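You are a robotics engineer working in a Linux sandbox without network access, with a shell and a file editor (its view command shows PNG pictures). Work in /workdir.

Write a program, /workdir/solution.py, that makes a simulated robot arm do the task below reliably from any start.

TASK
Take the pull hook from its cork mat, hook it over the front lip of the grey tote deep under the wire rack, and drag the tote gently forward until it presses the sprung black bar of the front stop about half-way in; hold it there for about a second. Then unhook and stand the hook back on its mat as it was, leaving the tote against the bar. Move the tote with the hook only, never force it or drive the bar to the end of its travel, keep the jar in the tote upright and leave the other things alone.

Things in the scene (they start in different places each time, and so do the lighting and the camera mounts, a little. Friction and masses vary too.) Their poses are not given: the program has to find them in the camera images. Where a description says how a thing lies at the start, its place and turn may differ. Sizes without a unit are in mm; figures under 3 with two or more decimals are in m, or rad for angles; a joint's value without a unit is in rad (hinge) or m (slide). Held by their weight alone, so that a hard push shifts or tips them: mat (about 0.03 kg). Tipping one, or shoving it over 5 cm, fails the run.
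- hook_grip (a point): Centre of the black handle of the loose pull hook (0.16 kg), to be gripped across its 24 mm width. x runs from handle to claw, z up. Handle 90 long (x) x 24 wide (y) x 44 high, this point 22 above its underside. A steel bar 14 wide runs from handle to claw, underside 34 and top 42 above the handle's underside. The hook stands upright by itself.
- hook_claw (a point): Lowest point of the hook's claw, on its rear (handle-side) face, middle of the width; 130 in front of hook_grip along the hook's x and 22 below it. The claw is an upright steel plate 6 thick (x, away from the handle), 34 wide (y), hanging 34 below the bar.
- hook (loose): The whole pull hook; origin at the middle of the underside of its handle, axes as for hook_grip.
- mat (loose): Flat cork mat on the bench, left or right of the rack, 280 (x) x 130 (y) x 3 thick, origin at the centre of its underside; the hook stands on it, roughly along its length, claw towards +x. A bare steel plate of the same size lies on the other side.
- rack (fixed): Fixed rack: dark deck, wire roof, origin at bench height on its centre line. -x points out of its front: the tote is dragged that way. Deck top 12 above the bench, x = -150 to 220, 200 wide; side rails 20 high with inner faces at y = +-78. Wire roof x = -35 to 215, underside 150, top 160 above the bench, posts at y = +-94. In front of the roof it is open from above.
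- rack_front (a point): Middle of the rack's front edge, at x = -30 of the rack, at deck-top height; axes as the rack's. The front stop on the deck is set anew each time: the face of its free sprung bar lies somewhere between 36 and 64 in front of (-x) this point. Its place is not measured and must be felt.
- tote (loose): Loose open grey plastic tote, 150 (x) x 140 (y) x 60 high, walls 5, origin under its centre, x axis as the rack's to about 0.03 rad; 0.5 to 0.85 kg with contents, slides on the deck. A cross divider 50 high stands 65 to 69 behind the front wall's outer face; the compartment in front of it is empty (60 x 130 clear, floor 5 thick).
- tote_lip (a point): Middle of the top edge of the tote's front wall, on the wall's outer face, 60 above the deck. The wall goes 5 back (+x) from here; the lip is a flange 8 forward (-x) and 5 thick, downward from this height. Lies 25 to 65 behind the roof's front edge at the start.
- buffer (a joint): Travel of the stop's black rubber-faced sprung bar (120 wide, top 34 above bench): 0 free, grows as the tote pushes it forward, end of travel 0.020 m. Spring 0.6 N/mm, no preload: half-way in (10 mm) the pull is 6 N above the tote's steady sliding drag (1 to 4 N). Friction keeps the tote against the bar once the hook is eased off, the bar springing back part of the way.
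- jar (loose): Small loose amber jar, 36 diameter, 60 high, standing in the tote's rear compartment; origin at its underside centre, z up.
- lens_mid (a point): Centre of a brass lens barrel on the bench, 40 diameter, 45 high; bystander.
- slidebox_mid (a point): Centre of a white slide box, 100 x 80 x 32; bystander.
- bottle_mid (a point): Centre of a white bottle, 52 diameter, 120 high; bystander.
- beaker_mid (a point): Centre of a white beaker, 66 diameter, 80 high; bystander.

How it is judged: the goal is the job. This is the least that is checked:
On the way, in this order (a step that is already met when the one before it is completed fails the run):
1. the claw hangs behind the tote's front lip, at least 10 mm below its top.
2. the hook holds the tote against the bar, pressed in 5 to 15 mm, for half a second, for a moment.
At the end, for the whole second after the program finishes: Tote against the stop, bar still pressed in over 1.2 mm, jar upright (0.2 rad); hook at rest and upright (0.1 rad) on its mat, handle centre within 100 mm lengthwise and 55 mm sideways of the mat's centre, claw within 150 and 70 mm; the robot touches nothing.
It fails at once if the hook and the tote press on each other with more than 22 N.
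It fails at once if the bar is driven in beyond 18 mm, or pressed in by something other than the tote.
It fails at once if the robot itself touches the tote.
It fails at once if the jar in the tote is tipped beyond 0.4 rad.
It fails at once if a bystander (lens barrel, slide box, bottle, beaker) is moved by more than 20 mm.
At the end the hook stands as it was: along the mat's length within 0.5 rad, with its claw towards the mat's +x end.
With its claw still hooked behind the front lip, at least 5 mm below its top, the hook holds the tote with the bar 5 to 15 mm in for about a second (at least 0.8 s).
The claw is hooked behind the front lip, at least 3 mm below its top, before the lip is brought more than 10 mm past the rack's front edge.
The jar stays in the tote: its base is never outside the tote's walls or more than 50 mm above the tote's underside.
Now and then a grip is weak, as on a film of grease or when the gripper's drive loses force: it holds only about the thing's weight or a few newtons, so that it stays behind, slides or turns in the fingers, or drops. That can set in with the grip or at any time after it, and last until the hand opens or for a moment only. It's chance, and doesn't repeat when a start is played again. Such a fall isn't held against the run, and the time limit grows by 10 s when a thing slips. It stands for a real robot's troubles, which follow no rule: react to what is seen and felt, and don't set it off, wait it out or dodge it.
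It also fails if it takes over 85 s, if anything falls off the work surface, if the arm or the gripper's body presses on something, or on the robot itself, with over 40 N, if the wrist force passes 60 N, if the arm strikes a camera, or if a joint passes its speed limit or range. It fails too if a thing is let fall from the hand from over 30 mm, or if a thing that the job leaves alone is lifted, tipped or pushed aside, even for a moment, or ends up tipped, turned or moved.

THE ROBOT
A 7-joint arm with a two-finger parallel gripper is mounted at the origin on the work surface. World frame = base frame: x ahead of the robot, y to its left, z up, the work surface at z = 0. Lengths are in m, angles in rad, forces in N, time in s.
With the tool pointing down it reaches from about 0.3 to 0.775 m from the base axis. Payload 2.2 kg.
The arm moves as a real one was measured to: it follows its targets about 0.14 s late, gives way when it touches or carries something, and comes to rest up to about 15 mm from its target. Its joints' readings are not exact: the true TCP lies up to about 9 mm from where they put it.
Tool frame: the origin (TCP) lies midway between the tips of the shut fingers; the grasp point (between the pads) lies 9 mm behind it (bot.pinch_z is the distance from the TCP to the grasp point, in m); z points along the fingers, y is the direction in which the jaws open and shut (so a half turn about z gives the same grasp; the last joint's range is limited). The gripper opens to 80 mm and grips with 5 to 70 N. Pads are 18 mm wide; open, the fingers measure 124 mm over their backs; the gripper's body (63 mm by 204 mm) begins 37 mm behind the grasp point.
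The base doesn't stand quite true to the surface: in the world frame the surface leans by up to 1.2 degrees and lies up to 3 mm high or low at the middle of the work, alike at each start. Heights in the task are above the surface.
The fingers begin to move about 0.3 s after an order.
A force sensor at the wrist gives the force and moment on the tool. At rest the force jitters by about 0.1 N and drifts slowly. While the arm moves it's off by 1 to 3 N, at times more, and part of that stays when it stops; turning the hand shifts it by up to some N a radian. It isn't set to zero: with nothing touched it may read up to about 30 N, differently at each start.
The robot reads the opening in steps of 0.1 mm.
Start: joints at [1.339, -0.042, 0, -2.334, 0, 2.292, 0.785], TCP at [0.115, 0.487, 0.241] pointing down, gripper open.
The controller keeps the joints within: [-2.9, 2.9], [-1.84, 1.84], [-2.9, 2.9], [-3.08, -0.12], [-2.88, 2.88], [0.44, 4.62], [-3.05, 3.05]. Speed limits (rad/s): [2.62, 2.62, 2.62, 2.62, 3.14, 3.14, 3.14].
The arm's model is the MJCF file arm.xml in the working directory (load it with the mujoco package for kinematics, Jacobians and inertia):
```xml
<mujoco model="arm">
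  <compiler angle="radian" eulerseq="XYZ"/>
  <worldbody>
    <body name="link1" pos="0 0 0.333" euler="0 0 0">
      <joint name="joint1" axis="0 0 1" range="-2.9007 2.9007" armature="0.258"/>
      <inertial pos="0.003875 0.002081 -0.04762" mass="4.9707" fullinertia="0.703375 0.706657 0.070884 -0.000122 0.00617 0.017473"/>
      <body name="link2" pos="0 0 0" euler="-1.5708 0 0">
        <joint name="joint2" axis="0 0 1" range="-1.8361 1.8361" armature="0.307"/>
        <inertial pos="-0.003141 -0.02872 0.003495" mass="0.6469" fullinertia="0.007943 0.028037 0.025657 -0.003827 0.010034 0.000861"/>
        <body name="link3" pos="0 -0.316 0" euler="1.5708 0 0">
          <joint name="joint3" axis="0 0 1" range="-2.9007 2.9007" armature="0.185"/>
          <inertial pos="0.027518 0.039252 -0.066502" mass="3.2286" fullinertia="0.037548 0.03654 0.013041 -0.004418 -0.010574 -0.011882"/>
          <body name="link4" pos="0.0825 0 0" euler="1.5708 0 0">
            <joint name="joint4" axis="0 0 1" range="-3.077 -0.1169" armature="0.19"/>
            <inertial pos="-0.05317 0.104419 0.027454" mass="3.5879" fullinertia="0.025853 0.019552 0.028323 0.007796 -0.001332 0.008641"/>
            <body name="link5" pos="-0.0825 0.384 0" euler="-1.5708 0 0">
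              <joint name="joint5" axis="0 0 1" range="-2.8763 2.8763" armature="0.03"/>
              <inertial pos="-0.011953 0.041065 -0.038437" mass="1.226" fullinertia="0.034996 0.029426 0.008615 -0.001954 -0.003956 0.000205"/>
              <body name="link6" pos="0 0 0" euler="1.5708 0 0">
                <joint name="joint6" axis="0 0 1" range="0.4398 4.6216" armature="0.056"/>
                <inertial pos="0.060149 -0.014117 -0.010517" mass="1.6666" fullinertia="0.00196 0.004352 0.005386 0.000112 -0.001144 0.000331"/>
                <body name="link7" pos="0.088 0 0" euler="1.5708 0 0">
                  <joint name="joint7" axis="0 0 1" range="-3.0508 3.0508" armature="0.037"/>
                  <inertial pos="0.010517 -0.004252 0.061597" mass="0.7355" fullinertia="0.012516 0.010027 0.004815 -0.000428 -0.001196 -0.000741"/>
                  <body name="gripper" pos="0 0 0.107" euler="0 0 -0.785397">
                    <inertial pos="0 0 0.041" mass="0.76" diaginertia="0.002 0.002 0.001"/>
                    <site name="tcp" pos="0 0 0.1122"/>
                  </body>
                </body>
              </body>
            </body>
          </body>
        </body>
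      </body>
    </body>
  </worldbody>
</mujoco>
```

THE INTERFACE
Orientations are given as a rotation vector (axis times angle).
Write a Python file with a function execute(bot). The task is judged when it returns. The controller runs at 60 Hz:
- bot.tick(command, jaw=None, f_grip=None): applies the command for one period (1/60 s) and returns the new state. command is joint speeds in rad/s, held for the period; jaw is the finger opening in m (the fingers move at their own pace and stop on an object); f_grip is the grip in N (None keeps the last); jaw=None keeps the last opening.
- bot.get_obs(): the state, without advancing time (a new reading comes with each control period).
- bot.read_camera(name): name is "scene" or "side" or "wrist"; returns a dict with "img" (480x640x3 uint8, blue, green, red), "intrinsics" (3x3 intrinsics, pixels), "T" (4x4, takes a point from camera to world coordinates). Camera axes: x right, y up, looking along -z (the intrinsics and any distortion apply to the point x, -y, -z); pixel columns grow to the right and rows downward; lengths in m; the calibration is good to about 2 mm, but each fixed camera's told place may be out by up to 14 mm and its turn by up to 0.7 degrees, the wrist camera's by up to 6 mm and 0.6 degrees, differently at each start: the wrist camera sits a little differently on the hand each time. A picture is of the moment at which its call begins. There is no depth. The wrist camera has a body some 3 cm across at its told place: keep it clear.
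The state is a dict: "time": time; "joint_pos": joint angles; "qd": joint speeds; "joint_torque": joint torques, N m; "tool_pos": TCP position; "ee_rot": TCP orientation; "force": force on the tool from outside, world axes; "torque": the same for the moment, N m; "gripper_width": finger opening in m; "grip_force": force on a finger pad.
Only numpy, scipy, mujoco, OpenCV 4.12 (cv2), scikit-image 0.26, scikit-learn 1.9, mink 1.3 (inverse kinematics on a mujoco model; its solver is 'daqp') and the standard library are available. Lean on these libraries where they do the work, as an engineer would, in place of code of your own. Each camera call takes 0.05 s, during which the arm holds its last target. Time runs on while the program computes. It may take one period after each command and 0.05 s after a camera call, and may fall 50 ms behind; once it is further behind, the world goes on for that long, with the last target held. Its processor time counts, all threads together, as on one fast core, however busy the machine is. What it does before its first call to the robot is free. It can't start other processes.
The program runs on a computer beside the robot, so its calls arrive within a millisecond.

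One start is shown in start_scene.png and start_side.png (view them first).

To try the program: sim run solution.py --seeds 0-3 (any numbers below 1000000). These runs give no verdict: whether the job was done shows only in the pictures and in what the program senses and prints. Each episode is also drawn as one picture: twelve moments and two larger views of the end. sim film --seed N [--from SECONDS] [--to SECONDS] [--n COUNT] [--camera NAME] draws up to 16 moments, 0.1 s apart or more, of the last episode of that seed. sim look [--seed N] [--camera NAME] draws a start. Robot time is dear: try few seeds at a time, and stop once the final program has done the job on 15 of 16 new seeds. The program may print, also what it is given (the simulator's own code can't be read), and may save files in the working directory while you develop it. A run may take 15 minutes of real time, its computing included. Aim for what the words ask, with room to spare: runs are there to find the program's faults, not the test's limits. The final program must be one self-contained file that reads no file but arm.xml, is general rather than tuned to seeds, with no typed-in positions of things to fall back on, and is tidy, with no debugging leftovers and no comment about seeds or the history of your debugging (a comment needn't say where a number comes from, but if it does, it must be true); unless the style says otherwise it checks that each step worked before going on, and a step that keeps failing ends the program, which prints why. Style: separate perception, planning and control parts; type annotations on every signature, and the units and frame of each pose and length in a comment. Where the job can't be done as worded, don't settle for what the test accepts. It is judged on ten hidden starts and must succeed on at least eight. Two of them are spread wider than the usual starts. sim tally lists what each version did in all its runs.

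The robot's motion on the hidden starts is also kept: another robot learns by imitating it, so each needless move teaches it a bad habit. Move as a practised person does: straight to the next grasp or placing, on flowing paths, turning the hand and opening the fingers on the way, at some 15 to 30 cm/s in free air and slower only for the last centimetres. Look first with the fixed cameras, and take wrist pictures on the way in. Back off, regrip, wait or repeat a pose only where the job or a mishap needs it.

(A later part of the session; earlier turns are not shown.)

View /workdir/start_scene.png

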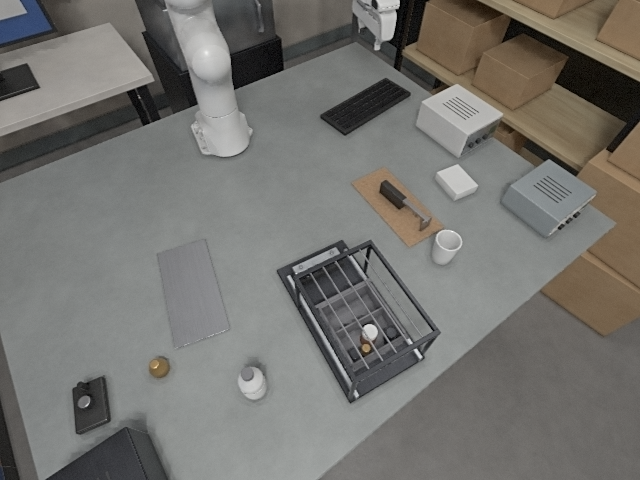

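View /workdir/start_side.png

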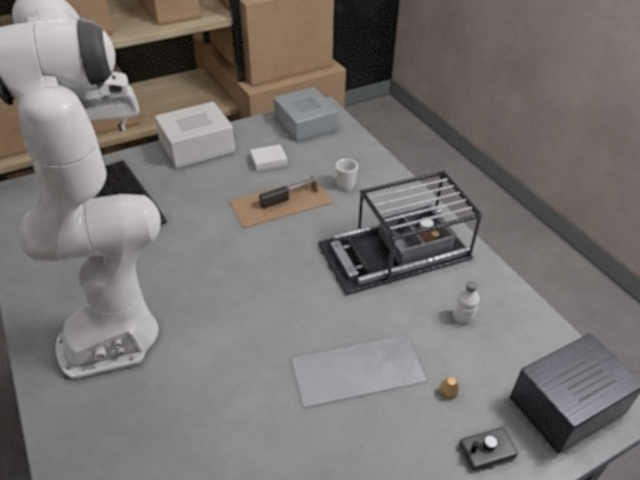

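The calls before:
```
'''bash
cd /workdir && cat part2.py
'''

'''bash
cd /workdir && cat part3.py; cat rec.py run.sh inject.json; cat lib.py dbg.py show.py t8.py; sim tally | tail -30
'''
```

```text


def mean_pose(poses: Sequence[Array], height: float) -> Array:
    """Level pose at a height (m, world) with the mean place and heading of the given ones."""
    mean = np.mean(poses, axis=0)
    return make_pose((mean[0, 3], mean[1, 3], height), yaw_of(mean))


@dataclass
class Scene:
    """Where things are believed to be."""
    rack: Array  # rack -> world
    mat: Array   # mat -> world, +x being the end that the claw faces at the start
    hook: Array  # hook -> world, where it last stood
    lip: float   # m, rack x of the outer face of the tote's front wall
    rack_seen: Array  # rack -> world as the scene camera sees it, that camera's error included


def survey(scene_view: View, side_view: View) -> Scene:
    """First estimate of everything from the fixed cameras, good to about 20 mm."""
    views = (scene_view, side_view)
    racks = find_rack(views)
    if min(rack.score for rack in racks) < 0.4:
        raise StepFailed("the rack was not found")
    lip = find_lip(scene_view, racks[0].pose, -0.02, 0.04)
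    if lip is None:
        raise StepFailed("the tote was not found")
    mats = [find_mat(view) for view in views]
    if np.linalg.norm(mats[0].pose[:2, 3] - mats[1].pose[:2, 3]) > 0.06:
        mats = [max(mats, key=lambda match: match.score)] * 2
    if max(mat.score for mat in mats) < 0.4:
        raise StepFailed("the cork mat was not found")
    ends = {end: [find_hook_on_mat(view, mat.pose, end) for view, mat in zip(views, mats)] for end in (0, np.pi)}
    end = max(ends, key=lambda key: sum(hook.score for hook in ends[key]))
    hooks = sorted(ends[end], key=lambda match: -match.score)
    if hooks[0].score < 0.35:
        raise StepFailed("the hook was not found on its mat")
    if np.linalg.norm(hooks[0].pose[:2, 3] - hooks[1].pose[:2, 3]) > 0.05:
        hooks = hooks[:1]
    return Scene(rack=mean_pose([rack.pose for rack in racks], 0.0),
                 mat=mean_pose([mat.pose for mat in mats], 0.0) @ make_pose((0, 0, 0), end),
                 hook=mean_pose([hook.pose for hook in hooks], 0.003),
                 lip=lip, rack_seen=racks[0].pose)


def track(view: View, shape: Shape, guess: Array, reach: float, spread: Vector,
          turns: Vector = (-0.03, 0.0, 0.03)) -> Match:
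    """A shape in a wrist picture, from a guess that may be off by reach (m) and turns (rad)."""
    step = max(reach / 7, 0.0015)
    poses = [guess @ make_pose((0, 0, rise * spread[2]), turn)
             for rise in ((-1, 0, 1) if spread[2] > 0.002 else (0,)) for turn in turns]
    found = search(view, shape, poses, grid(reach, reach, step), 0.8 * step, 80)
    fits = [refine([view], shape, match.pose, spread) for match in found[:2]]
    return max(fits, key=lambda match: match.score, default=Match(guess, 0.0))


HOOK_SEEN = 0.55  # least score of a match that is taken for the hook


def over_rack(hook: Array, rack: Array) -> bool:
    """Whether any of the hook is over the rack's deck."""
    local = unapply(rack, apply(hook, HOOK_SPINE))
    return bool(((local[:, 0] > -0.165) & (np.abs(local[:, 1]) < 0.12)).any())


def resting_spread(hook: Array, rack: Array) -> Vector:
    """How free a resting hook's pose is (m and rad, own frame): on the rack it may be propped up."""
    return (0.01, 0.01, 0.012, 0.05, 0.15, 0.1) if over_rack(hook, rack) else (0.01, 0.01, 0.001, 0.02, 0.005, 0.1)


def find_loose_hook(view: View, scene: Scene, guess: Array, reach: float) -> Match:
    """The upright hook in a wrist picture of all of it, within reach (m) of a guess and turned accordingly."""
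    rests = [(0.002, 0.0)]  # height (m) of the hook's middle above the bench, and its pitch (rad)
    if over_rack(guess, scene.rack):
        rests += [(0.014, -0.1), (0.028, -0.25), (0.037, 0.0), (0.028, 0.17), (0.048, -0.35)]
    middle, turns = apply(guess, CLAW / 2), round(reach / 0.01)
    poses = [make_pose((*middle[:2], scene.mat[2, 3] + height), yaw_of(guess) + 0.07 * turn, pitch)
             @ make_pose(-CLAW / 2) for height, pitch in rests for turn in range(-turns, turns + 1)]
    found = search(view, HOOK_TOP, poses, grid(reach, reach, 0.004), 0.003, 70)[:12]
    fits = [refine([view], HOOK_TOP, match.pose, resting_spread(match.pose, scene.rack), (10, 8, 5, 3, 3))
            for match in found]
    return max(fits, key=lambda match: match.score, default=Match(guess, 0.0))


def find_grip(view: View, hand: Array, grip: Array) -> Array:
    """The hook's pose in the hand (hook -> hand) just after gripping, from a guess within a few mm."""
    fit = refine([view], HANDLE, hand @ grip, (0.004, 0.001, 0.002, FIXED, 0.01, 0.005), (12, 8, 5, 3))
    return np.linalg.inv(hand) @ fit.pose if fit.score > 0.5 else grip


def find_slip(view: View, hand: Array, grip: Array) -> Array | None:
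    """The hook's new pose in the hand (hook -> hand) if it has clearly left the pose grip, else None."""
    between_pads = (0.01, FIXED, 0.01, FIXED, 0.1, FIXED)
    unmoved = refine([view], HANDLE, hand @ grip, [FIXED] * 6, (3,)).score
    best = refine([view], HANDLE, hand @ grip, between_pads, (8, 5, 3))
    if best.score < 0.65:
        poses = [hand @ make_pose((0, 0, 0), 0, turn) @ grip for turn in np.arange(-0.3, 0.91, 0.1)]
        shifts = (grid(0.024, 0.014, 0.002)[:, [0, 2, 1]] + (0.014, 0, -0.008)) @ hand[:3, :3].T
        found = search(view, HANDLE, poses, shifts, 0.001, 45)[:4]
        best = max([best, *(refine([view], HANDLE, match.pose, between_pads, (5, 3, 3)) for match in found)],
                   key=lambda match: match.score)
    points, outward, _ = view.outline(HANDLE, hand @ grip)
    pixels, normals = view.edge_pixels(points, outward)
    shifted = view.project(apply(best.pose, unapply(hand @ grip, points)))
    strayed = np.abs(((shifted - pixels) * normals).sum(1))[view.inside(*pixels.T)]  # pixels
    clear = best.score > max(0.55, unmoved + 0.25) and np.percentile(strayed, 90) > 5.5
    find_slip.dbg=(unmoved,best.score,np.percentile(strayed, 90))
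    return np.linalg.inv(hand) @ best.pose if clear else None


# ======================================================================================
# Planning
# ======================================================================================
# The hand frame has its origin at the grasp point, z up along the fingers and x pointing away from
# the wrist camera. The hook is gripped with its x along the hand's, so that the camera trails and
# stays clear of the rack's roof. A "place" is the hand's x, y, z, heading, pitch and roll in the
# world frame (m, rad) and the elbow's swing (joint 3, rad). The heading is not wrapped, as it also
# says how far the last joint is wound.

GRASP = np.array([0.0, 0.0, 0.029])      # m, hook frame: where the pads close on the handle
ROOF_FRONT = -0.035                      # m, rack x
STOP_RANGE = (-0.094, -0.066)            # m, rack x between which the free bar's face lies
PASS_HEIGHT = 0.089                      # m, rack z of the hook when the claw passes over the lip
PULL_HEIGHT = 0.052                      # m, rack z of the hook when the claw hangs behind the lip
HOVER = 0.10                             # m, above the grasp: from here the whole hook is in view
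DEEPEST = 0.046                          # m, rack x of the claw beyond which the hand nears the roof
LIP_TOP = 0.072                          # m, rack z
WALL = 0.005                             # m, thickness of the tote's front wall
HOLD_TIME = 0.9                          # s
SPRING = 600.0                           # N/m, of the stop's bar
PRESS = 0.010                            # m, how far the bar is to be pressed in
WRIST_REACH = 2.95                       # rad, how far the last joint is planned to turn
WRIST_NEUTRAL = -0.75 * np.pi            # rad, last joint when the hand's x points away from the base


def place_of(hand: Array, near: Array) -> Array:
    """The place for a hand pose, wound and swung like a place near it."""
    heading, pitch, roll = Rotation.from_matrix(hand[:3, :3]).as_euler("ZYX")
    return np.array([*hand[:3, 3], near[3] + wrap(heading - near[3]), pitch, roll, near[6]])


def level_change(offset: Vector) -> Array:
    """The change of place for an offset (m, world) without a turn."""
    return np.array([*offset, 0, 0, 0, 0], float)


class Kinematics:
    """Inverse kinematics of the hand, with the elbow's swing as the free coordinate."""

    def __init__(self, tool_in_hand: Array) -> None:
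        self.model = mujoco.MjModel.from_xml_path("arm.xml")
        self.tool_in_hand = tool_in_hand  # tool -> hand
        self.state = mink.Configuration(self.model)
        self.tool = mink.FrameTask("tcp", "site", position_cost=1.0, orientation_cost=0.3)
        self.elbow = mink.PostureTask(self.model, cost=[0, 0, 0.1, 0, 0, 0, 0])
        self.limits = [mink.ConfigurationLimit(self.model, gain=0.5, min_distance_from_limits=0.05)]

    def solve(self, place: Array, seed: Array, rounds: int = 2) -> Array:
        """Joint angles (rad) for a place, from nearby ones."""
        self.state.update(seed)
        self.tool.set_target(mink.SE3.from_matrix(make_pose(place[:3], *place[3:6]) @ self.tool_in_hand))
        self.elbow.set_target(place[6] * np.eye(7)[2])
        for _ in range(rounds):
            speeds = mink.solve_ik(self.state, [self.tool, self.elbow], 1.0, "daqp", 1e-4, limits=self.limits)
            self.state.integrate_inplace(speeds, 1.0)
        return self.state.q.copy()

    def place_for(self, hand: Array, rewind: bool = True) -> Array:
        """The place for a hand pose. The last joint is wound as at the rack and helped by the elbow;
        if that is not enough it is wound the other way (rewind), or else the hand falls short in heading.
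        """
        azimuth = float(np.arctan2(hand[1, 3], hand[0, 3]))
        place = place_of(hand, np.array([0, 0, 0, azimuth + WRIST_NEUTRAL + 0.7, 0, 0, 0]))
        for winding in (0.0, -2 * np.pi)[:1 + rewind]:
            wrist = azimuth - place[3] - winding + WRIST_NEUTRAL
            trial = np.array([*place[:3], azimuth + WRIST_NEUTRAL, 0, 0, 0])  # last joint at zero
            joints = self.solve(trial, np.array([azimuth, 0.3, 0, -2.3, 0, 2.6, 0]), 3)
            for swing in -np.sign(wrist) * np.arange(0, 1.21, 0.15):
                if swing:
                    trial[6] = swing
                    joints = self.solve(trial, joints, 3)
                if abs(wrist + joints[6]) < WRIST_REACH:
                    return place + (0, 0, 0, winding, 0, 0, swing)
        place[3] = min(place[3], azimuth + WRIST_NEUTRAL + WRIST_REACH)
        return place


def smooth_step(share: float) -> float:
    """Minimum-jerk progress, 0..1, at a share of a move's time."""
    share = min(max(share, 0.0), 1.0)
    return share ** 3 * (10 - 15 * share + 6 * share ** 2)


@dataclass
class Stroke:
    """One smooth change of place. Strokes that overlap in time add up to a flowing path."""
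    change: Array    # m and rad, world
    start: float     # s
    duration: float  # s
    bow: Array = field(default_factory=lambda: np.zeros(7))  # m, world: sideways swing at half-way

    def offset(self, time: float) -> Array:
        """The change of place (m and rad, world) made by a time (s)."""
        done = smooth_step((time - self.start) / self.duration)
        return self.change * done + self.bow * 4 * done * (1 - done)


def travel_time(change: Array) -> float:
    """Time (s) for a change of place (m and rad) through free air."""
    return float(max(0.45 + np.linalg.norm(change[:3]) / 0.28, 0.35 + abs(change[3]) / 1.2, 2 * abs(change[6])))


def plan_bow(start: Array, goal: Array, rack: Array) -> Array:
    """The least swing (m, world) that keeps hand and hook off the rack's cage and the arm's base."""
    corners = np.array([(0.136, 0.02, 0), (0.136, -0.02, 0), (0.032, 0.102, 0), (0.032, -0.102, 0),
                        (-0.032, 0.102, 0), (-0.032, -0.102, 0), (-0.095, 0, 0)])  # m, hand frame
    shares = np.linspace(0, 1, 21)[:, None]
    line = start + shares * (goal - start)
    around = np.array([apply(make_pose(place[:3], place[3]), corners) for place in line])

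    def cost(size: float) -> float:
        swing = 4 * shares * (1 - shares) * size * rack[:3, 0]
        local = unapply(rack, around + swing[:, None])
        gaps = np.maximum(ROOF_FRONT - local[..., 0], np.abs(local[..., 1]) - 0.1).min(1)
        radii = np.linalg.norm((line[:, :3] + swing)[:, :2], axis=1)
        return (abs(size) + 30 * (min(0.025, gaps[0], gaps[-1]) - gaps.min()).clip(0)
                + 4 * (min(0.36, radii[0], radii[-1]) - radii.min()).clip(0))

    sizes = np.linspace(-0.3, 0.3, 31) * min(np.linalg.norm((goal - start)[:2]), 0.5)
    return level_change(min(sizes, key=cost) * rack[:3, 0])


def home_on_mat(mat: Array, hook: Array) -> Array:
    """The hook's pose on the mat (hook -> mat): as it stood, but well inside the mat's edges."""
    stood = np.linalg.inv(mat) @ hook
    middle = np.clip(apply(stood, CLAW / 2)[:2], (-0.02, -0.025), (0.05, 0.025))
    return make_pose((*middle, 0.003), np.clip(yaw_of(stood), -0.3, 0.3)) @ make_pose(-CLAW / 2)


def stands_on_mat(mat: Array, hook: Array) -> bool:
    """Whether the hook stands upright, along the mat and well on it."""
    stands = np.linalg.inv(mat) @ hook
    return bool(stands[2, 2] > 0.99 and abs(yaw_of(stands)) < 0.42
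                and (np.abs(stands[:2, 3]) < (0.092, 0.048)).all()
                and (np.abs(apply(stands, CLAW)[:2]) < (0.135, 0.058)).all())


def grasp_pose(hook: Array) -> Array:
    """The hand's pose for gripping the hook: upright, even if the hook leans."""
    return make_pose(apply(hook, GRASP), yaw_of(hook))


def in_tote(claw: Array, lip: float) -> bool:
    """Whether a claw (m, rack frame) is in the tote's front compartment, or clearly over it."""
    margin = -0.003 if claw[2] < LIP_TOP - 0.006 else 0.009
    return bool(lip + margin < claw[0] < lip + 0.065 and abs(claw[1]) < 0.05)


def shift_off_rack(hook: Array, rack: Array) -> Array:
    """The offset (m, world) that takes a level hook from over the rack to the bare bench beside it."""
    local = unapply(rack, apply(hook, HOOK_SPINE))
    local = local[local[:, 0] > -0.18]
    side = 1.0 if local[:, 1].mean() > 0 else -1.0
    return rack[:3, :3] @ (min(-0.08 - local[:, 0].max(), 0.0), side * (0.14 - (side * local[:, 1]).min()), 0)


def bar_depth(walls: Array, pulls: Array, start: float, drag: float) -> tuple[float, float]:
    """How far the bar is in (m), and the tote's drag (N), from the pull (N) felt so far.

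    walls holds the rack x (m) of the tote's front wall for each pull, start its value before the drag.
    The spring is found as a bend in the pull, so that the sensor's offset does not matter. A tote that
    started at the stop shows no bend: then the drag known from before is taken off the pull.
    """
    if start < STOP_RANGE[1] + 0.025:
        return max((float(pulls[-6:].mean()) - drag) / SPRING, 0.0), drag
    recent = walls < min(walls[-1] + 0.03, start - 0.008)
    depths = np.arange(0, 0.02, 0.00025)
    rest = pulls[recent] - SPRING * (walls[-1] - walls[recent] + depths[:, None]).clip(0)
    best = int(rest.var(1).argmin())
    return float(depths[best]), float(np.clip(rest[best].mean(), 1, 4))


# ======================================================================================
# Control
# ======================================================================================

PERIOD = 1 / 60                                                        # s
SPEED_CAP = 0.85 * np.array([2.62, 2.62, 2.62, 2.62, 3.14, 3.14, 3.14])  # rad/s
GRIP_FORCE = 65.0                                                      # N
OPEN, READY = 0.08, 0.06                                               # m, finger openings
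CREEP = 0.018                                                          # m/s, when feeling for a surface
KNOCK = 11.0                                                           # N, sudden force that stops a move


class Arm:
    """Follows a sum of strokes, making up for the joints' lag, friction and give."""

    LAG = np.array([0.13, 0.16, 0.13, 0.16, 0.11, 0.12, 0.12])               # s
    INERTIA = np.array([0.008, 0.018, 0.010, 0.016, 0.003, 0.004, 0.003])    # s^2
    FRICTION = np.array([0.010, 0.016, 0.010, 0.016, 0.025, 0.012, 0.025])   # rad
    DAMPING = np.array([0.06, 0.12, 0.06, 0.10, 0.02, 0.03, 0.02])           # s
    GAIN, RESET = 2.5, 5.0                                                   # 1, 1/s

    def __init__(self, bot: Any) -> None:
        self.bot = bot
        self.tool_in_hand = make_pose((0, 0, -bot.pinch_z), 0, np.pi)  # tool -> hand
        self.kinematics = Kinematics(self.tool_in_hand)
        self.obs: dict[str, Any] = bot.get_obs()
        self.target = np.array(self.obs["joint_pos"])  # rad, where the commands sent so far add up to
        self.wanted, self.wanted_speed, self.bias = self.target.copy(), np.zeros(7), np.zeros(7)
        self.base = self.kinematics.place_for(self.hand)  # place to which the strokes are added
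        self.strokes: list[Stroke] = []
        self.velocity = np.zeros(3)                    # m/s, world: steady drift on top of the strokes
        self.clock = 0.0                               # s, time along the strokes
        self.held = 0                                  # periods for which the last target has been held
        self.jaw = OPEN                                # m
        self.force = np.array(self.obs["force"])       # N, world, lightly smoothed, not zeroed

    @property
    def tool(self) -> Array:
        """Measured tool -> world."""
        pose = make_pose(self.obs["tool_pos"])
        pose[:3, :3] = Rotation.from_rotvec(self.obs["ee_rot"]).as_matrix()
        return pose

    @property
    def hand(self) -> Array:
        """Measured hand -> world."""
        return self.tool @ np.linalg.inv(self.tool_in_hand)

    @property
    def goal(self) -> Array:
        """The place at which all strokes end."""
        return self.base + sum(stroke.change for stroke in self.strokes)

    @property
    def remaining(self) -> float:
        """Time (s) until all strokes have ended."""
        return max((stroke.start + stroke.duration - self.clock for stroke in self.strokes), default=0.0)

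    def place_at(self, time: float) -> Array:
        """The place wanted at a time (s) on the clock."""
        return self.base + sum(stroke.offset(time) for stroke in self.strokes)

    def move(self, goal: Array, duration: float, overlap: float | None = None, bow: Array | None = None) -> None:
        """Add a stroke to a place; it starts now, or overlap (s) before the others end."""
        wait = 0.0 if overlap is None else max(self.remaining - overlap, 0.0)
        self.strokes.append(Stroke(goal - self.goal, self.clock + wait, duration, np.zeros(7) if bow is None else bow))

    def shift(self, offset: Vector, duration: float, overlap: float | None = None) -> None:
        """Add a stroke by an offset (m, world)."""
        self.move(self.goal + level_change(offset), duration, overlap)

    def halt(self) -> None:
        """Drop what is planned and brake to a stop."""
        here = self.place_at(self.clock)
        speed = (here - self.place_at(self.clock - PERIOD)) / PERIOD + level_change(self.velocity)
        duration = 0.2 + 1.2 * float(np.linalg.norm(speed[:3]) + 0.15 * abs(speed[3]))
        change = speed * duration / 1.875  # the second half of this stroke begins at the present speed
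        self.base, self.velocity = here - change / 2, np.zeros(3)
        self.strokes = [Stroke(change, self.clock - duration / 2, duration)]

    def give(self) -> None:
        """Drop what is planned and stay where the hand now is, as after meeting something."""
        self.base = place_of(self.hand, self.place_at(self.clock))
        self.wanted, self.wanted_speed = np.array(self.obs["joint_pos"]), np.zeros(7)
        self.base[6] = self.wanted[2]
        self.strokes, self.velocity = [], np.zeros(3)

    def step(self, lead: float = 0.0) -> None:
        """One control period; lead (s) sends the target further ahead, for a hold that follows."""
        span = PERIOD * (1 + self.held)
        self.clock += span
        self.held = 0
        self.base[:3] += self.velocity * span
        self.base += sum(s.change for s in self.strokes if s.start + s.duration < self.clock - PERIOD)
        self.strokes = [s for s in self.strokes if s.start + s.duration >= self.clock - PERIOD]

        wanted = self.kinematics.solve(self.place_at(self.clock), self.wanted)
        speed = (wanted - self.wanted) / span
        acceleration = ((speed - self.wanted_speed) / span).clip(-6, 6)
        self.wanted, self.wanted_speed = wanted, speed
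        error = wanted - speed * PERIOD - self.obs["joint_pos"]
        self.bias = (self.bias + self.RESET * PERIOD * error.clip(-0.01, 0.01)).clip(-0.12, 0.12)
        target = (wanted + (self.LAG + lead) * speed + self.INERTIA * acceleration
                  + self.FRICTION * np.tanh(speed / 0.015) + self.bias
                  + self.GAIN * error.clip(-0.04, 0.04) + self.DAMPING * (speed - self.obs["qd"]))
        target = target.clip(*(self.kinematics.model.jnt_range + (0.02, -0.02)).T)
        command = ((target - self.target) / PERIOD).clip(-SPEED_CAP, SPEED_CAP)
        self.target += command * PERIOD
        self.obs = self.bot.tick(command, jaw=self.jaw, f_grip=GRIP_FORCE)
        self.force += 0.35 * (self.obs["force"] - self.force)

    def finish(self) -> None:
        """Run all planned strokes to their end."""
        while self.remaining > 0:
            self.step()

    def finish_unless_pushed(self, limit: float, step: Callable[[], None]) -> bool:
        """Run the planned strokes with step(), but stop if pushed up by limit (N); returns whether so."""
        free = self.force[2]
        while self.remaining > 0:
            step()
            if self.force[2] - free > limit:
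                self.give()
                return True
        return False

    def press_down(self, floor: float, limit: float) -> None:
        """Creep down until pushed up by limit (N), at most to a height floor (m, world)."""
        free = self.force[2]
        while self.force[2] - free < limit and self.place_at(self.clock)[2] > floor:
            self.velocity[2] += 0.15 * (-CREEP - self.velocity[2])
            self.step()
        self.give()

    def wait(self, limit: float, done: Callable[[], bool]) -> None:
        """Go on until done() holds, for at most limit (s)."""
        until = self.clock + limit
        while self.clock < until and not done():
            self.step()

    def picture(self, camera: str) -> dict[str, Any]:
        """Take a picture without breaking the motion; the state in obs is that of its moment."""
        self.step(lead=1.5 * PERIOD)
        self.held = 3
        return self.bot.read_camera(camera)
```

```text


# ======================================================================================
# The job
# ======================================================================================

class Mishap(Exception):
    """A step went wrong in a way that a fresh look and a fresh grip may put right."""


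class Job:
    """Runs the steps in order, checking each, and takes a fresh grip after a mishap."""

    def __init__(self, bot: Any) -> None:
        self.arm = Arm(bot)
        scene, side, wrist = (self.arm.picture(name) for name in ("scene", "side", "wrist"))
        self.scene = survey(View(scene, scene["T"]), View(side, side["T"]))
        pads = find_pads(View(wrist, wrist["T"]), self.arm.tool)
        # m, tool frame: from the wrist camera's told place to its true one
        self.mount = -unapply(self.arm.tool, pads.pose[:3, 3]) if pads.score > 0.3 else np.zeros(3)
        self.grip: Array | None = None     # hook -> hand while the hook is held
        self.claw_in_hand = CLAW - GRASP   # m, hand frame: the claw as last gripped
        self.home: Array | None = None     # hook -> world where it is to stand at the end
        self.hook_view: View | None = None  # the whole hook from above, since it was last let go
        self.hooked = False                # the claw is behind the tote's front wall
        self.pressed = False               # the tote has been pressed against the stop and left there
        self.drag = 2.5                    # N, the tote's sliding drag; mid-range until it has been felt
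        self.next_check = 0.0              # s, on the arm's clock: when to look at the grip again
        self.calm = self.arm.force.copy()  # N, world: slow mean of the force, to feel knocks against

    def run(self) -> None:
        """Do what is left of the job until the hook is seen standing on its mat."""
        for _ in range(7):
            try:
                if self.grip is None:
                    self.pick_up()
                if not self.pressed:
                    if not self.hooked:
                        self.hook_tote()
                    self.press_stop()
                    self.unhook()
                self.put_back()
            except Mishap as mishap:
                print(f"At {self.arm.obs['time']:.1f} s {mishap}.")
                self.recover()
            if self.pressed and self.grip is None and stands_on_mat(self.scene.mat, self.scene.hook):
                return
        raise StepFailed("too many mishaps in a row")

    # ---- sensing on the move ----

    def look(self) -> View:
        """A wrist picture, with the camera's place corrected and the fingers masked."""
        picture, tool = self.arm.picture("wrist"), self.arm.tool
        half_open = make_pose((0, self.arm.obs["gripper_width"] / 2, 0))
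        view = View(picture, make_pose(tool[:3, :3] @ self.mount) @ picture["T"])
        return view.behind([(FINGER, tool @ make_pose((0, 0, 0), turn) @ half_open) for turn in (0, np.pi)])

    def see_lip(self, low: float, high: float) -> float | None:
        """Rack x (m) of the tote's front wall between two bounds, from the scene camera."""
        picture = self.arm.picture("scene")
        return find_lip(View(picture, picture["T"]), self.scene.rack_seen, low, high)

    def check_grip(self) -> View:
        """Look whether the hook still sits in the hand as it did; returns the view past it."""
        view, hand = self.look(), self.arm.hand
        self.next_check = self.arm.clock + 0.35
        moved = find_slip(view, hand, self.grip)
        if moved is not None:
            self.grip = moved
            slide, _, sink = apply(moved, CLAW) - self.claw_in_hand
            print('DBG slip',ps(moved),find_slip.dbg,self.arm.obs['time'])
            if not (-0.006 < slide < 0.0025 and abs(sink) < 0.015):  # a slight turn needs no fresh grip
                raise Mishap("the hook slipped in the fingers")
        return view.behind([(HANDLE_MASK, hand @ self.grip)])

    def step(self) -> None:
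        """One control period, watching for knocks and for a failing grip."""
        arm = self.arm
        if self.grip is not None and arm.clock >= self.next_check:
            self.check_grip()
        else:
            arm.step()
        if self.grip is not None and not self.holding():
            raise Mishap("the hook fell out of the fingers")
        if self.grip is not None and not self.pressed and arm.obs["grip_force"] < 0.3 * GRIP_FORCE:
            raise Mishap("the grip went weak")
        self.calm += (arm.force - self.calm) * PERIOD / 0.8
        if np.linalg.norm(arm.force - self.calm) > KNOCK:
            arm.give()
            raise Mishap("the hand met something")

    def follow(self, left: float = 0.0) -> None:
        """Go on, watchfully, until the planned strokes have only left (s) to run."""
        while self.arm.remaining > left:
            self.step()

    def holding(self) -> bool:
        """Whether the fingers are shut on something as wide as the handle."""
        return bool(0.021 < self.arm.obs["gripper_width"] < 0.028)

    def claw(self) -> Array:
        """The held hook's claw (m, rack frame)."""
        return unapply(self.scene.rack, apply(self.arm.hand @ self.grip, CLAW))

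    # ---- places ----

    def claw_at(self, x: float, z: float) -> Array:
        """The place that holds the hook level, its claw at x and z (m, rack frame) on the centre line."""
        hook = self.scene.rack @ make_pose((x, 0, z) - CLAW)
        return self.arm.kinematics.place_for(hook @ np.linalg.inv(self.grip), rewind=False)

    def travel(self, goal: Array, overlap: float) -> None:
        """Plan a stroke through free air to a place, overlapping the last by overlap (s)."""
        start = self.arm.goal
        self.arm.move(goal, travel_time(goal - start), overlap, plan_bow(start, goal, self.scene.rack))

    # ---- steps ----

    def sight_hook(self, reach: float) -> bool:
        """Improve the resting hook's pose, off by up to reach (m), from a wrist picture."""
        scene, view = self.scene, self.look()
        if self.hook_view is not None:
            hook = refine([self.hook_view, view], HOOK_TOP, scene.hook, resting_spread(scene.hook, scene.rack))
        else:  # still as at the start: the mat gives its height and tilt
            mat = track(view, MAT, scene.mat, reach, (0.02, 0.02, 0.008, 0.015, 0.015, 0.05))
            if mat.score < 0.4:
                return False
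            scene.mat, scene.hook = mat.pose, mat.pose @ np.linalg.inv(scene.mat) @ scene.hook
            hook = track(view, HOOK_TOP, scene.hook, min(reach, 0.018), (0.01, 0.01, FIXED, FIXED, FIXED, 0.1),
                         np.linspace(-3, 3, 7) * reach)
        print('DBG hook',ps(hook.pose),round(hook.score,2))
        if hook.score > HOOK_SEEN:
            scene.hook = hook.pose
        return hook.score > HOOK_SEEN

    def pick_up(self) -> None:
        """Come down on the handle, correcting the aim from wrist pictures, grip it and start to lift."""
        arm, scene = self.arm, self.scene
        grasp = arm.kinematics.place_for(grasp_pose(scene.hook))
        arm.jaw = READY
        self.travel(grasp + level_change((0, 0, HOVER)), 0.0)
        arm.move(grasp, 1.5, overlap=0.5)
        seen = False
        for left in (1.5, 1.2, 0.9):
            self.follow(left)
            seen |= self.sight_hook(0.006 if seen else 0.03)
            arm.move(place_of(grasp_pose(scene.hook), grasp), max(left - 0.5, 0.5))
        if not seen:
            raise Mishap("the hook was not where it was expected")
        if self.home is None:
            self.home = scene.mat @ home_on_mat(scene.mat, scene.hook)
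            scene.rack[2, 3] = scene.mat[2, 3]
        self.follow(0.3)
        arm.jaw = 0.0
        self.follow()
        arm.wait(1.0, lambda: self.holding() and arm.obs["grip_force"] > 0.8 * GRIP_FORCE)
        if not self.holding():
            raise Mishap("the fingers did not close on the handle")
        view, held = self.look(), np.linalg.inv(arm.hand) @ scene.hook
        squared = make_pose(held[:3, 3] * (1, 0, 1), 0, pitch_of(held))  # the pads centre and align it
        self.grip = find_grip(view, arm.hand, squared)
        self.claw_in_hand = apply(self.grip, CLAW)
        print('DBG grip',ps(held),ps(self.grip))
        self.calm, self.next_check = arm.force.copy(), arm.clock + 0.3
        if not self.hooked:
            arm.shift((0, 0, max(scene.rack[2, 3] + PASS_HEIGHT - scene.hook[2, 3], 0.02)), 0.9)
            self.follow(0.6)
            if abs(pitch_of(self.grip)) > 0.08 and not self.pressed:
                self.follow()
                raise Mishap("the hook sat askew in the hand")

    def sight_rack(self, reach: float) -> int:
        """Improve the rack's pose, off by up to reach (m), from a wrist picture of its deck.

        Returns how many of the deck's sides were seen: it takes both to tell its height.
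        """
        view, guess = self.check_grip(), self.scene.rack @ DECK_FRONT
        for sides, height_spread in ((2, 0.005), (1, FIXED)):
            deck = track(view, DECK, guess, reach, (0.02, 0.02, height_spread, 0.005, 0.005, 0.02))
            points = view.outline(DECK, deck.pose)[0]
            across = unapply(deck.pose, points[view.inside(*view.project(points).T)])[:, 1]
            print('DBG rack',sides,ps(deck.pose@np.linalg.inv(DECK_FRONT)),round(deck.score,2),(across>.098).sum(),(across<-.098).sum())
            if deck.score > 0.6 and sum(int((side * across > 0.098).sum() >= 6) for side in (-1, 1)) >= sides:
                self.scene.rack = deck.pose @ np.linalg.inv(DECK_FRONT)
                return sides
        return 0

    def hook_tote(self) -> None:
        """Carry the hook to the rack, in under the roof, and let its claw down behind the lip."""
        arm, scene = self.arm, self.scene
        outside = min(ROOF_FRONT - 0.04, scene.lip + 0.02)  # m, rack x of the claw
        inside = min(scene.lip + 0.026, DEEPEST)
        self.travel(self.claw_at(outside, PASS_HEIGHT), 0.6)
        for left in (0.5, 0.3, 0.0):
            self.follow(left)
            sides = self.sight_rack(0.03)
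            if sides:
                break
        else:
            raise Mishap("the rack's deck was not where it was expected")
        arm.move(self.claw_at(outside, PASS_HEIGHT), 0.55)
        arm.move(self.claw_at(inside, PASS_HEIGHT), 1.2, overlap=0.45)
        for left in (1.0, 0.8, 0.6):
            self.follow(left)
            sides = max(sides, self.sight_rack(0.006 if sides == 2 else 0.012))
            arm.move(self.claw_at(inside, PASS_HEIGHT), 0.55)
        for _ in range(3):
            self.follow(0.25)
            arm.move(self.claw_at(inside, PULL_HEIGHT), 0.9)
            self.follow(0.65)
            if not arm.finish_unless_pushed(4.5, self.step) or self.claw()[2] < PULL_HEIGHT + 0.006:
                self.hooked = True
                return
            on_lip = self.claw()[2] > LIP_TOP - 0.005  # otherwise it met the divider, which is lower
            arm.move(self.claw_at(inside, PASS_HEIGHT), 0.6)
            inside = min(inside + (0.014 if on_lip else -0.02), DEEPEST + 0.006)
            scene.lip = inside - 0.026
            arm.move(self.claw_at(inside, PASS_HEIGHT), 0.6, overlap=0.2)
        raise StepFailed("the claw keeps landing on the tote's rim")

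    def press_stop(self) -> None:
        """Drag the tote until the spring is felt, press the bar half-way in and hold it there."""
        arm, scene = self.arm, self.scene
        inward, start = scene.rack[:3, 0], scene.lip
        if self.claw()[2] < PULL_HEIGHT - 0.005:  # gripped afresh, with the bar lying on the lip
            arm.move(self.claw_at(self.claw()[0] + 0.005, PULL_HEIGHT), 1.2)
            self.follow()
        slack = float(arm.force @ inward)
        walls, pulls, depth = [], [], 0.0
        while depth < PRESS - 0.0025:
            wall = float(self.claw()[0]) - WALL
            scene.lip = min(scene.lip, wall)
            walls.append(wall)
            pulls.append(float(arm.obs["force"] @ inward) - slack)
            if wall < STOP_RANGE[1] + 0.008:
                depth, self.drag = bar_depth(np.array(walls), np.array(pulls), start, self.drag)
            if wall < STOP_RANGE[0] - PRESS - 0.012:
                raise Mishap("the stop's spring was not felt")
            if np.mean(pulls[-6:]) > 13:
                arm.give()
                raise Mishap("the tote stuck")
            speed = 0.05 if wall > STOP_RANGE[1] + 0.03 else 0.022
            arm.velocity += 0.12 * (-speed * inward - arm.velocity)
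            self.step()
        arm.halt()
        ahead = (arm.hand[:3, 3] - arm.goal[:3]) @ inward
        arm.shift(inward * (ahead + depth - PRESS - 0.001), 0.35)  # the loaded arm trails by about 1 mm
        self.follow()
        arm.shift((0, 0, 0), HOLD_TIME)
        self.follow()
        print('DBG wall',round(wall,4),depth,'drag %.1f hold %.1f'%(self.drag,float(arm.force @ inward) - slack), self.claw(),'start',start)
        if arm.force @ inward - slack < SPRING * PRESS / 2:
            raise Mishap("the pull on the tote was lost")
        self.check_grip()
        scene.lip = wall + depth - self.drag / SPRING

    def unhook(self) -> None:
        """Ease off, so that friction keeps the tote against the bar, and lift the claw out."""
        arm, scene = self.arm, self.scene
        arm.shift(scene.rack[:3, 0] * (PRESS + 0.006), 1.1)
        arm.shift((0, 0, PASS_HEIGHT - PULL_HEIGHT + 0.003), 0.7, overlap=0.25)
        self.follow(0.4)
        lip = self.see_lip(scene.lip - 0.02, scene.lip + 0.04)
        print('DBG lip',lip,scene.lip)
        self.follow(0.25)
        self.check_grip()
        self.hooked = False
        if lip is not None and lip > scene.lip + 0.018:
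            scene.lip = lip
            raise Mishap("the tote did not stay at the stop")
        self.pressed = True

    def put_back(self) -> None:
        """Stand the hook on its mat, let go, rise clear and look at the result."""
        arm = self.arm
        stand = arm.kinematics.place_for(self.home @ np.linalg.inv(self.grip))
        self.travel(stand + level_change((0, 0, arm.goal[2] - stand[2])), 0.3)
        arm.move(stand + level_change((0, 0, 0.006)), 1.2, overlap=0.55)
        self.follow(0.2)
        sag = abs(pitch_of(arm.hand @ self.grip) - pitch_of(self.home))
        arm.press_down(stand[2] - 0.004, 3.0 if sag < 0.04 else 8.0)
        self.let_go(self.home, HOVER, 0.025)

    def let_go(self, hook: Array, rise: float, reach: float) -> None:
        """Open the hand, go up by rise (m) and find the hook, expected within reach (m) of a pose."""
        arm, scene = self.arm, self.scene
        self.grip, arm.jaw = None, READY
        arm.wait(1.2, lambda: arm.obs["gripper_width"] > 0.036)
        for rise, reach in ((rise, reach), (0.2, 0.12)):
            above = place_of(grasp_pose(hook), arm.goal)
            above[2] = max(above[2] + rise, arm.goal[2])
            arm.shift((0, 0, above[2] - arm.goal[2]), 0.5 + 4 * (above[2] - arm.goal[2]))
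            if np.linalg.norm((above - arm.goal)[:4]) > 0.02:
                self.travel(above, 0.5)
            arm.finish()
            self.hook_view = self.look()
            found = find_loose_hook(self.hook_view, scene, hook, reach)
            print('DBG loose',round(found.score,2),'rack',ps(np.linalg.inv(scene.rack)@found.pose),'mat',ps(np.linalg.inv(scene.mat)@found.pose)[[0,1,3]])
            if found.score > HOOK_SEEN:
                break
        else:
            raise StepFailed("the hook is not to be seen standing upright; it may have fallen over")
        scene.hook = found.pose
        self.hooked = in_tote(unapply(scene.rack, apply(found.pose, CLAW)), scene.lip)
        self.pressed &= not self.hooked

    # ---- after a mishap ----

    def recover(self) -> None:
        """Stop, set the hook down if it is still in the hand, let go and find it again."""
        arm, scene = self.arm, self.scene
        hook = scene.hook if self.grip is None else arm.hand @ self.grip
        arm.halt()
        arm.finish()
        if self.grip is not None and self.holding():
            view = self.look()
            moved = find_slip(view, arm.hand, self.grip)
            self.grip = self.grip if moved is None else moved
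            print('DBG moved',ps(self.grip),self.claw())
        if self.grip is not None and self.claw()[0] > -0.13 and abs(self.claw()[1]) < 0.06:
            lip = self.see_lip(scene.lip - 0.02, min(scene.lip + 0.05, 0.04))
            print('DBG lip',lip,scene.lip)
            scene.lip = scene.lip if lip is None else lip
        if self.grip is None or not self.holding():
            hook = make_pose((*hook[:2, 3], min(hook[2, 3], scene.rack[2, 3] + 0.035)), yaw_of(hook))
            self.let_go(hook, 1.5 * HOVER, 0.08)
        elif in_tote(self.claw(), scene.lip):
            self.let_go(self.rest_on_tote(), 1.5 * HOVER, 0.03)
        else:
            self.let_go(self.rest_on_bench(), 1.3 * HOVER, 0.05)

    def rest_on_tote(self) -> Array:
        """Lower the hand until the bar lies on the lip and the handle is borne; returns the hook's pose."""
        arm, scene = self.arm, self.scene
        if scene.lip < STOP_RANGE[1] + 0.005:
            arm.shift(scene.rack[:3, 0] * 0.008, 0.7)
            arm.finish()
        arm.press_down(scene.rack[2, 3] + GRASP[2] + 0.006, 9.0)
        return arm.hand @ make_pose((self.grip[0, 3] + GRASP[2] * np.sin(pitch_of(self.grip)), 0, -GRASP[2]))

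    def rest_on_bench(self) -> Array:
        """Stand the hook on its mat if that is near, else on the nearest bare bench; returns its pose."""
        arm, scene = self.arm, self.scene
        spot = make_pose((*arm.hand[:2, 3], scene.mat[2, 3]), yaw_of(arm.hand))
        if np.linalg.norm(spot[:2, 3] - self.home[:2, 3]) < 0.12 and abs(wrap(yaw_of(spot) - yaw_of(self.home))) < 0.8:
            spot = self.home
        elif over_rack(spot, scene.rack):
            spot = make_pose(shift_off_rack(spot, scene.rack)) @ spot
            claw = self.claw()
            clear = LIP_TOP + 0.012 if claw[0] > scene.lip - 0.02 else 0.055  # m, rack z: over tote or stop
            arm.shift((0, 0, max(clear - claw[2], 0.0)), 0.6)
        stand = place_of(grasp_pose(spot), arm.goal)
        short, _, low = CLAW - GRASP - apply(self.grip, CLAW)  # m: a claw that hangs low swings out as it lands
        touch = stand + level_change(spot[:3, 0] * max(short, 0.0) + (0, 0, max(low, 0.0) + 0.008))
        across = touch + level_change((0, 0, arm.goal[2] - touch[2]))
        if np.linalg.norm((across - arm.goal)[:2]) > 0.04:
            arm.move(across, travel_time(across - arm.goal), overlap=0.2)
        arm.move(touch, 0.9, overlap=0.2)
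        if not arm.finish_unless_pushed(9.0, arm.step) and low > 0.012:
            arm.move(stand + level_change((0, 0, 0.01)), 0.5 + low / 0.05)
            arm.finish_unless_pushed(9.0, arm.step)
        arm.press_down(stand[2] - 0.005, 7.0)
        return make_pose((*arm.hand[:2, 3], spot[2, 3]), yaw_of(spot))


def execute(bot: Any) -> None:
    """Do the job; if a step keeps failing, stop and say why."""
    try:
        Job(bot).run()
    except StepFailed as failure:
        print(f"Stopped: {failure}.")

import sys;sys.path.insert(0,'/workdir')
from dbg import ps
_execute=execute
def execute(bot):
    import pickle,hashlib,json,os
    log=[];pics=[];box={}
    inj=json.load(open('/workdir/inject.json')) if os.path.exists('/workdir/inject.json') else {}
    class B:
        pinch_z=bot.pinch_z
        def get_obs(s): box['o']=bot.get_obs(); return box['o']
        def tick(s,c,jaw=None,f_grip=None):
            a=sys._getframe(1).f_locals['self']
            f=sys._getframe(1);names=[]
            while f and len(names)<9: names.append(f.f_code.co_name); f=f.f_back
            weak=False
            if pics and 'done' not in box:
                if 'key' not in box: box['key']=inj.get(hashlib.md5(pics[0]['T'].tobytes()).hexdigest()[:6])
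                if box['key']:
                    fn,delay,mode,dur=box['key'];t=box['o']['time']
                    if fn in names: box.setdefault('t0',t+delay)
                    if t>=box.get('t0',1e9):
                        if jaw>0 or t>box['t0']+dur: box['done']=1; print('INJ',box['key'],'%.1f-%.1f'%(box['t0'],t))
                        elif mode=='weak': f_grip=5;weak=True
                        else: jaw=mode;weak=True
            o=bot.tick(c,jaw=jaw,f_grip=f_grip)
            if weak or ('done' in box and jaw==0 and o['time']<box['t0']+box['key'][3]+.6 and box['key'][3]<9): o=dict(o,grip_force=65.0)
            box['o']=o
            log.append(dict(o,place=a.place_at(a.clock),wanted=a.wanted,target=a.target.copy(),jaw=jaw,fn=names)); return o
        def read_camera(s,n):
            p=bot.read_camera(n); pics.append(dict(p,name=n,obs=box['o'])); return p
    try: _execute(B())
    finally:
        h=hashlib.md5(pics[0]['T'].tobytes()).hexdigest()[:6]; print('REC',h)
        box['o']=bot.get_obs()
        for n in ('scene','side'): B().read_camera(n)
        pickle.dump((log,pics),open(f'/workdir/data/r_{h}.pkl','wb'))
#!/bin/bash
cd /workdir; cat part1.py part2.py part3.py > solution.py; cat solution.py rec.py > dev.py
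sim run dev.py --seeds $1 | tee last.txt
awk '/^seed [0-9]+:/{s=$2+0} /REC/{system("mv data/r_"$2".pkl data/run"s".pkl")}' last.txt
{"61b4be":["hook_tote",0.0,0.0241,99],"9eb819":["press_stop",0.3,0.03,0.3],"2859a8":["hook_tote",2.1,0.0243,0.06],"bbda2e":["press_stop",2.0,0.0242,99],"b8a17a":["unhook",0.7,0.03,0.3],"3b4e7b":["put_back",0.9,0.03,0.3]}
from solution import *;from dbg import *;import sys
H=np.linalg.inv(make_pose((0,0,-.0088),0,np.pi))
class Run:
    def __init__(s,k):
        s.log,s.pics=pickle.load(open(f'data/run{k}.pkl','rb'));p=s.pics[2];T=toolpose(p['obs'])
        s.mount=-unapply(T,find_pads(View(p,p['T']),T).pose[:3,3]);s.t=np.array([l['time'] for l in s.log])
        s.wrist=[p for p in s.pics[3:] if p['name']=='wrist']
    def fn(s,p): return s.log[min(np.searchsorted(s.t,p['obs']['time']),len(s.t)-1)]['fn']
    def hand(s,p): return toolpose(p['obs'])@H
    def view(s,p,hold=False):
        tool=toolpose(p['obs']);w=p['obs']['gripper_width']
        bl=[(FINGER,tool@make_pose((0,0,0),t)@make_pose((0,w/2,0))) for t in (0,np.pi)]
        if hold: bl.append((HANDLE,tool@H@make_pose(-GRASP)))
        return View(p,make_pose(tool[:3,:3]@s.mount)@p['T']).behind(bl)
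def rect(v,pose,z,x0,x1,y=.11,res=.0004):
    X,Y=np.meshgrid(np.arange(x0,x1,res),np.arange(y,-y,-res));P=apply(pose,np.stack([X,Y,X*0+z],-1));u=v.project(P).astype('f4')
    im=cv2.remap(v.image,u,None,cv2.INTER_CUBIC)
    for x in np.arange(np.ceil(x0*100),x1*100):
        c=int(round((x/100-x0)/res));im[::4,c]=(0,255,0);cv2.putText(im,'%d'%x,(c-10,12),0,.33,(0,0,255))
    return im
import cv2,numpy as np,pickle
np.set_printoptions(precision=3,suppress=True,linewidth=200)
from scipy.spatial.transform import Rotation as R
def draw(v,items,size=None,zoom=3,centre=None):
    im=cv2.resize(v.image,None,fx=zoom,fy=zoom,interpolation=cv2.INTER_CUBIC)
    for (s,p),c in zip(items,[(0,255,0),(0,0,255),(255,255,0),(255,0,255)]):
        px=(v.project(v.outline(s,p)[0])+.5)*zoom-.5
        for u in px:
            if abs(u).max()<1e4: cv2.circle(im,tuple(np.round(u).astype(int)),1,c,-1)
    if size:
        c=v.project(centre)*zoom; return cv2.getRectSubPix(im,size,tuple(c))
    return im
def tile(ims,n,f):
    ims=ims+[ims[0]*0]*(-len(ims)%n); cv2.imwrite(f,np.vstack([np.hstack(ims[i:i+n]) for i in range(0,len(ims),n)]))
def ps(p): return np.r_[p[:3,3]*1e3,R.from_matrix(p[:3,:3]).as_euler('ZYX')]
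def toolpose(o):
    T=np.eye(4);T[:3,:3]=R.from_rotvec(o['ee_rot']).as_matrix();T[:3,3]=o['tool_pos'];return T
from dbg import *;import sys
from solution import make_pose
log,pics=pickle.load(open(f'data/run{sys.argv[1]}.pkl','rb'))
t0,t1,st=float(sys.argv[2]),float(sys.argv[3]),int(sys.argv[4])
f0=log[0]['force']
for l in log[::st]:
    if t0<=l['time']<=t1:
        T=toolpose(l);h=T[:3,3]-T[:3,2]*.0088
        print('%.2f'%l['time'],l['place'][:4],'e',((h-l['place'][:3])*1e3).round(1),'F',(l['force']-f0).round(1),(l['torque']-log[0]['torque']).round(2),'w %.1f %.0f'%(l['gripper_width']*1e3,l['grip_force']),[n for n in l['fn'] if n not in('step','run','picture','look')][0])
P=[p for p in pics if t0<=p['obs']['time']<=t1 and p['name']=='wrist']
P=[P[i] for i in np.unique(np.linspace(0,len(P)-1,20).astype(int))]
tile([cv2.putText(cv2.resize(p['img'],(480,360),interpolation=cv2.INTER_AREA),'%.2f'%p['obs']['time'],(5,20),0,.7,(0,255,0),2) for p in P],4,'pics/a.png')
from lib import *
import time
A=[]
for k,rk,mz,g,ts in ((903,(645.3,-65.8,6.2,.026),12,(454,-69,43,.035),([10.34],[11.56],[10.34,11.56],[10.34,11.56,12.36,12.66],[14.34,14.8,15.1,15.4])),(902,(637.4,78.2,5,-.121),4,(436,99,17,-.126),([15.31],[15.31,15.62,15.93],[21.71],[20.58,21.71],[20.58,21.71,22.46,22.76])),(908,(638.2,64,5.5,.079),5,(447,48,16,.08),([15.31],[15.31,15.62,15.93])),(904,(684,1,5,-.122),4,(475,150,39,-.027),None)):
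    r=Run(k);rack=make_pose(np.array(rk[:3])/1e3,rk[3]);sc=Scene(rack,make_pose((0,0,mz/1e3)),None,0,None)
    if ts is None: ts=[[[p for p in r.wrist if 'let_go' in r.fn(p) or 'pick_up' in r.fn(p) and p['obs']['time']>5][0]['obs']['time']]]
    for T in ts:
        V=[r.view(min(r.wrist,key=lambda p:abs(p['obs']['time']-t))) for t in T];t=time.time()
        m=find_loose_hook(V,sc,make_pose(np.array(g[:3])/1e3,g[3]),.08);print(k,T,ps(np.linalg.inv(rack)@m.pose),'claw',unapply(rack,apply(m.pose,CLAW))*1e3,'%.2f %.1fs'%(m.score,time.time()-t));A.append(cv2.resize(draw(V[-1],[(HOOK_TOP,m.pose)],zoom=1)[100:,120:560],None,fx=1,fy=1))
tile(A,4,'pics/a.png')
version 1, probe0.py: 12 runs, on seeds 0-11; peak wrist force 0 N, highest fall 0 mm, largest shift of a thing to be left alone 0 mm
version 2, probe1.py: 1 runs, on seeds 1; peak wrist force 6 N, highest fall 0 mm, largest shift of a thing to be left alone 0 mm
version 3, dev.py: 1 runs, on seeds 1; peak wrist force 11 N, highest fall 1 mm, largest shift of a thing to be left alone 0 mm
version 4, dev.py: 6 runs, on seeds 0-5; peak wrist force 20 N, highest fall 0 mm, largest shift of a thing to be left alone 0 mm
version 5, dev.py: 5 runs, on seeds 4,6-9; peak wrist force 12 N, highest fall 0 mm, largest shift of a thing to be left alone 0 mm
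version 6, dev.py: 5 runs, on seeds 1-4,9; peak wrist force 28 N, highest fall 60 mm, largest shift of a thing to be left alone 0 mm
version 7, dev.py: 6 runs, on seeds 1-2,4,8-10; peak wrist force 25 N, highest fall 70 mm, largest shift of a thing to be left alone 0 mm
The program as it stands hasn't run.
```

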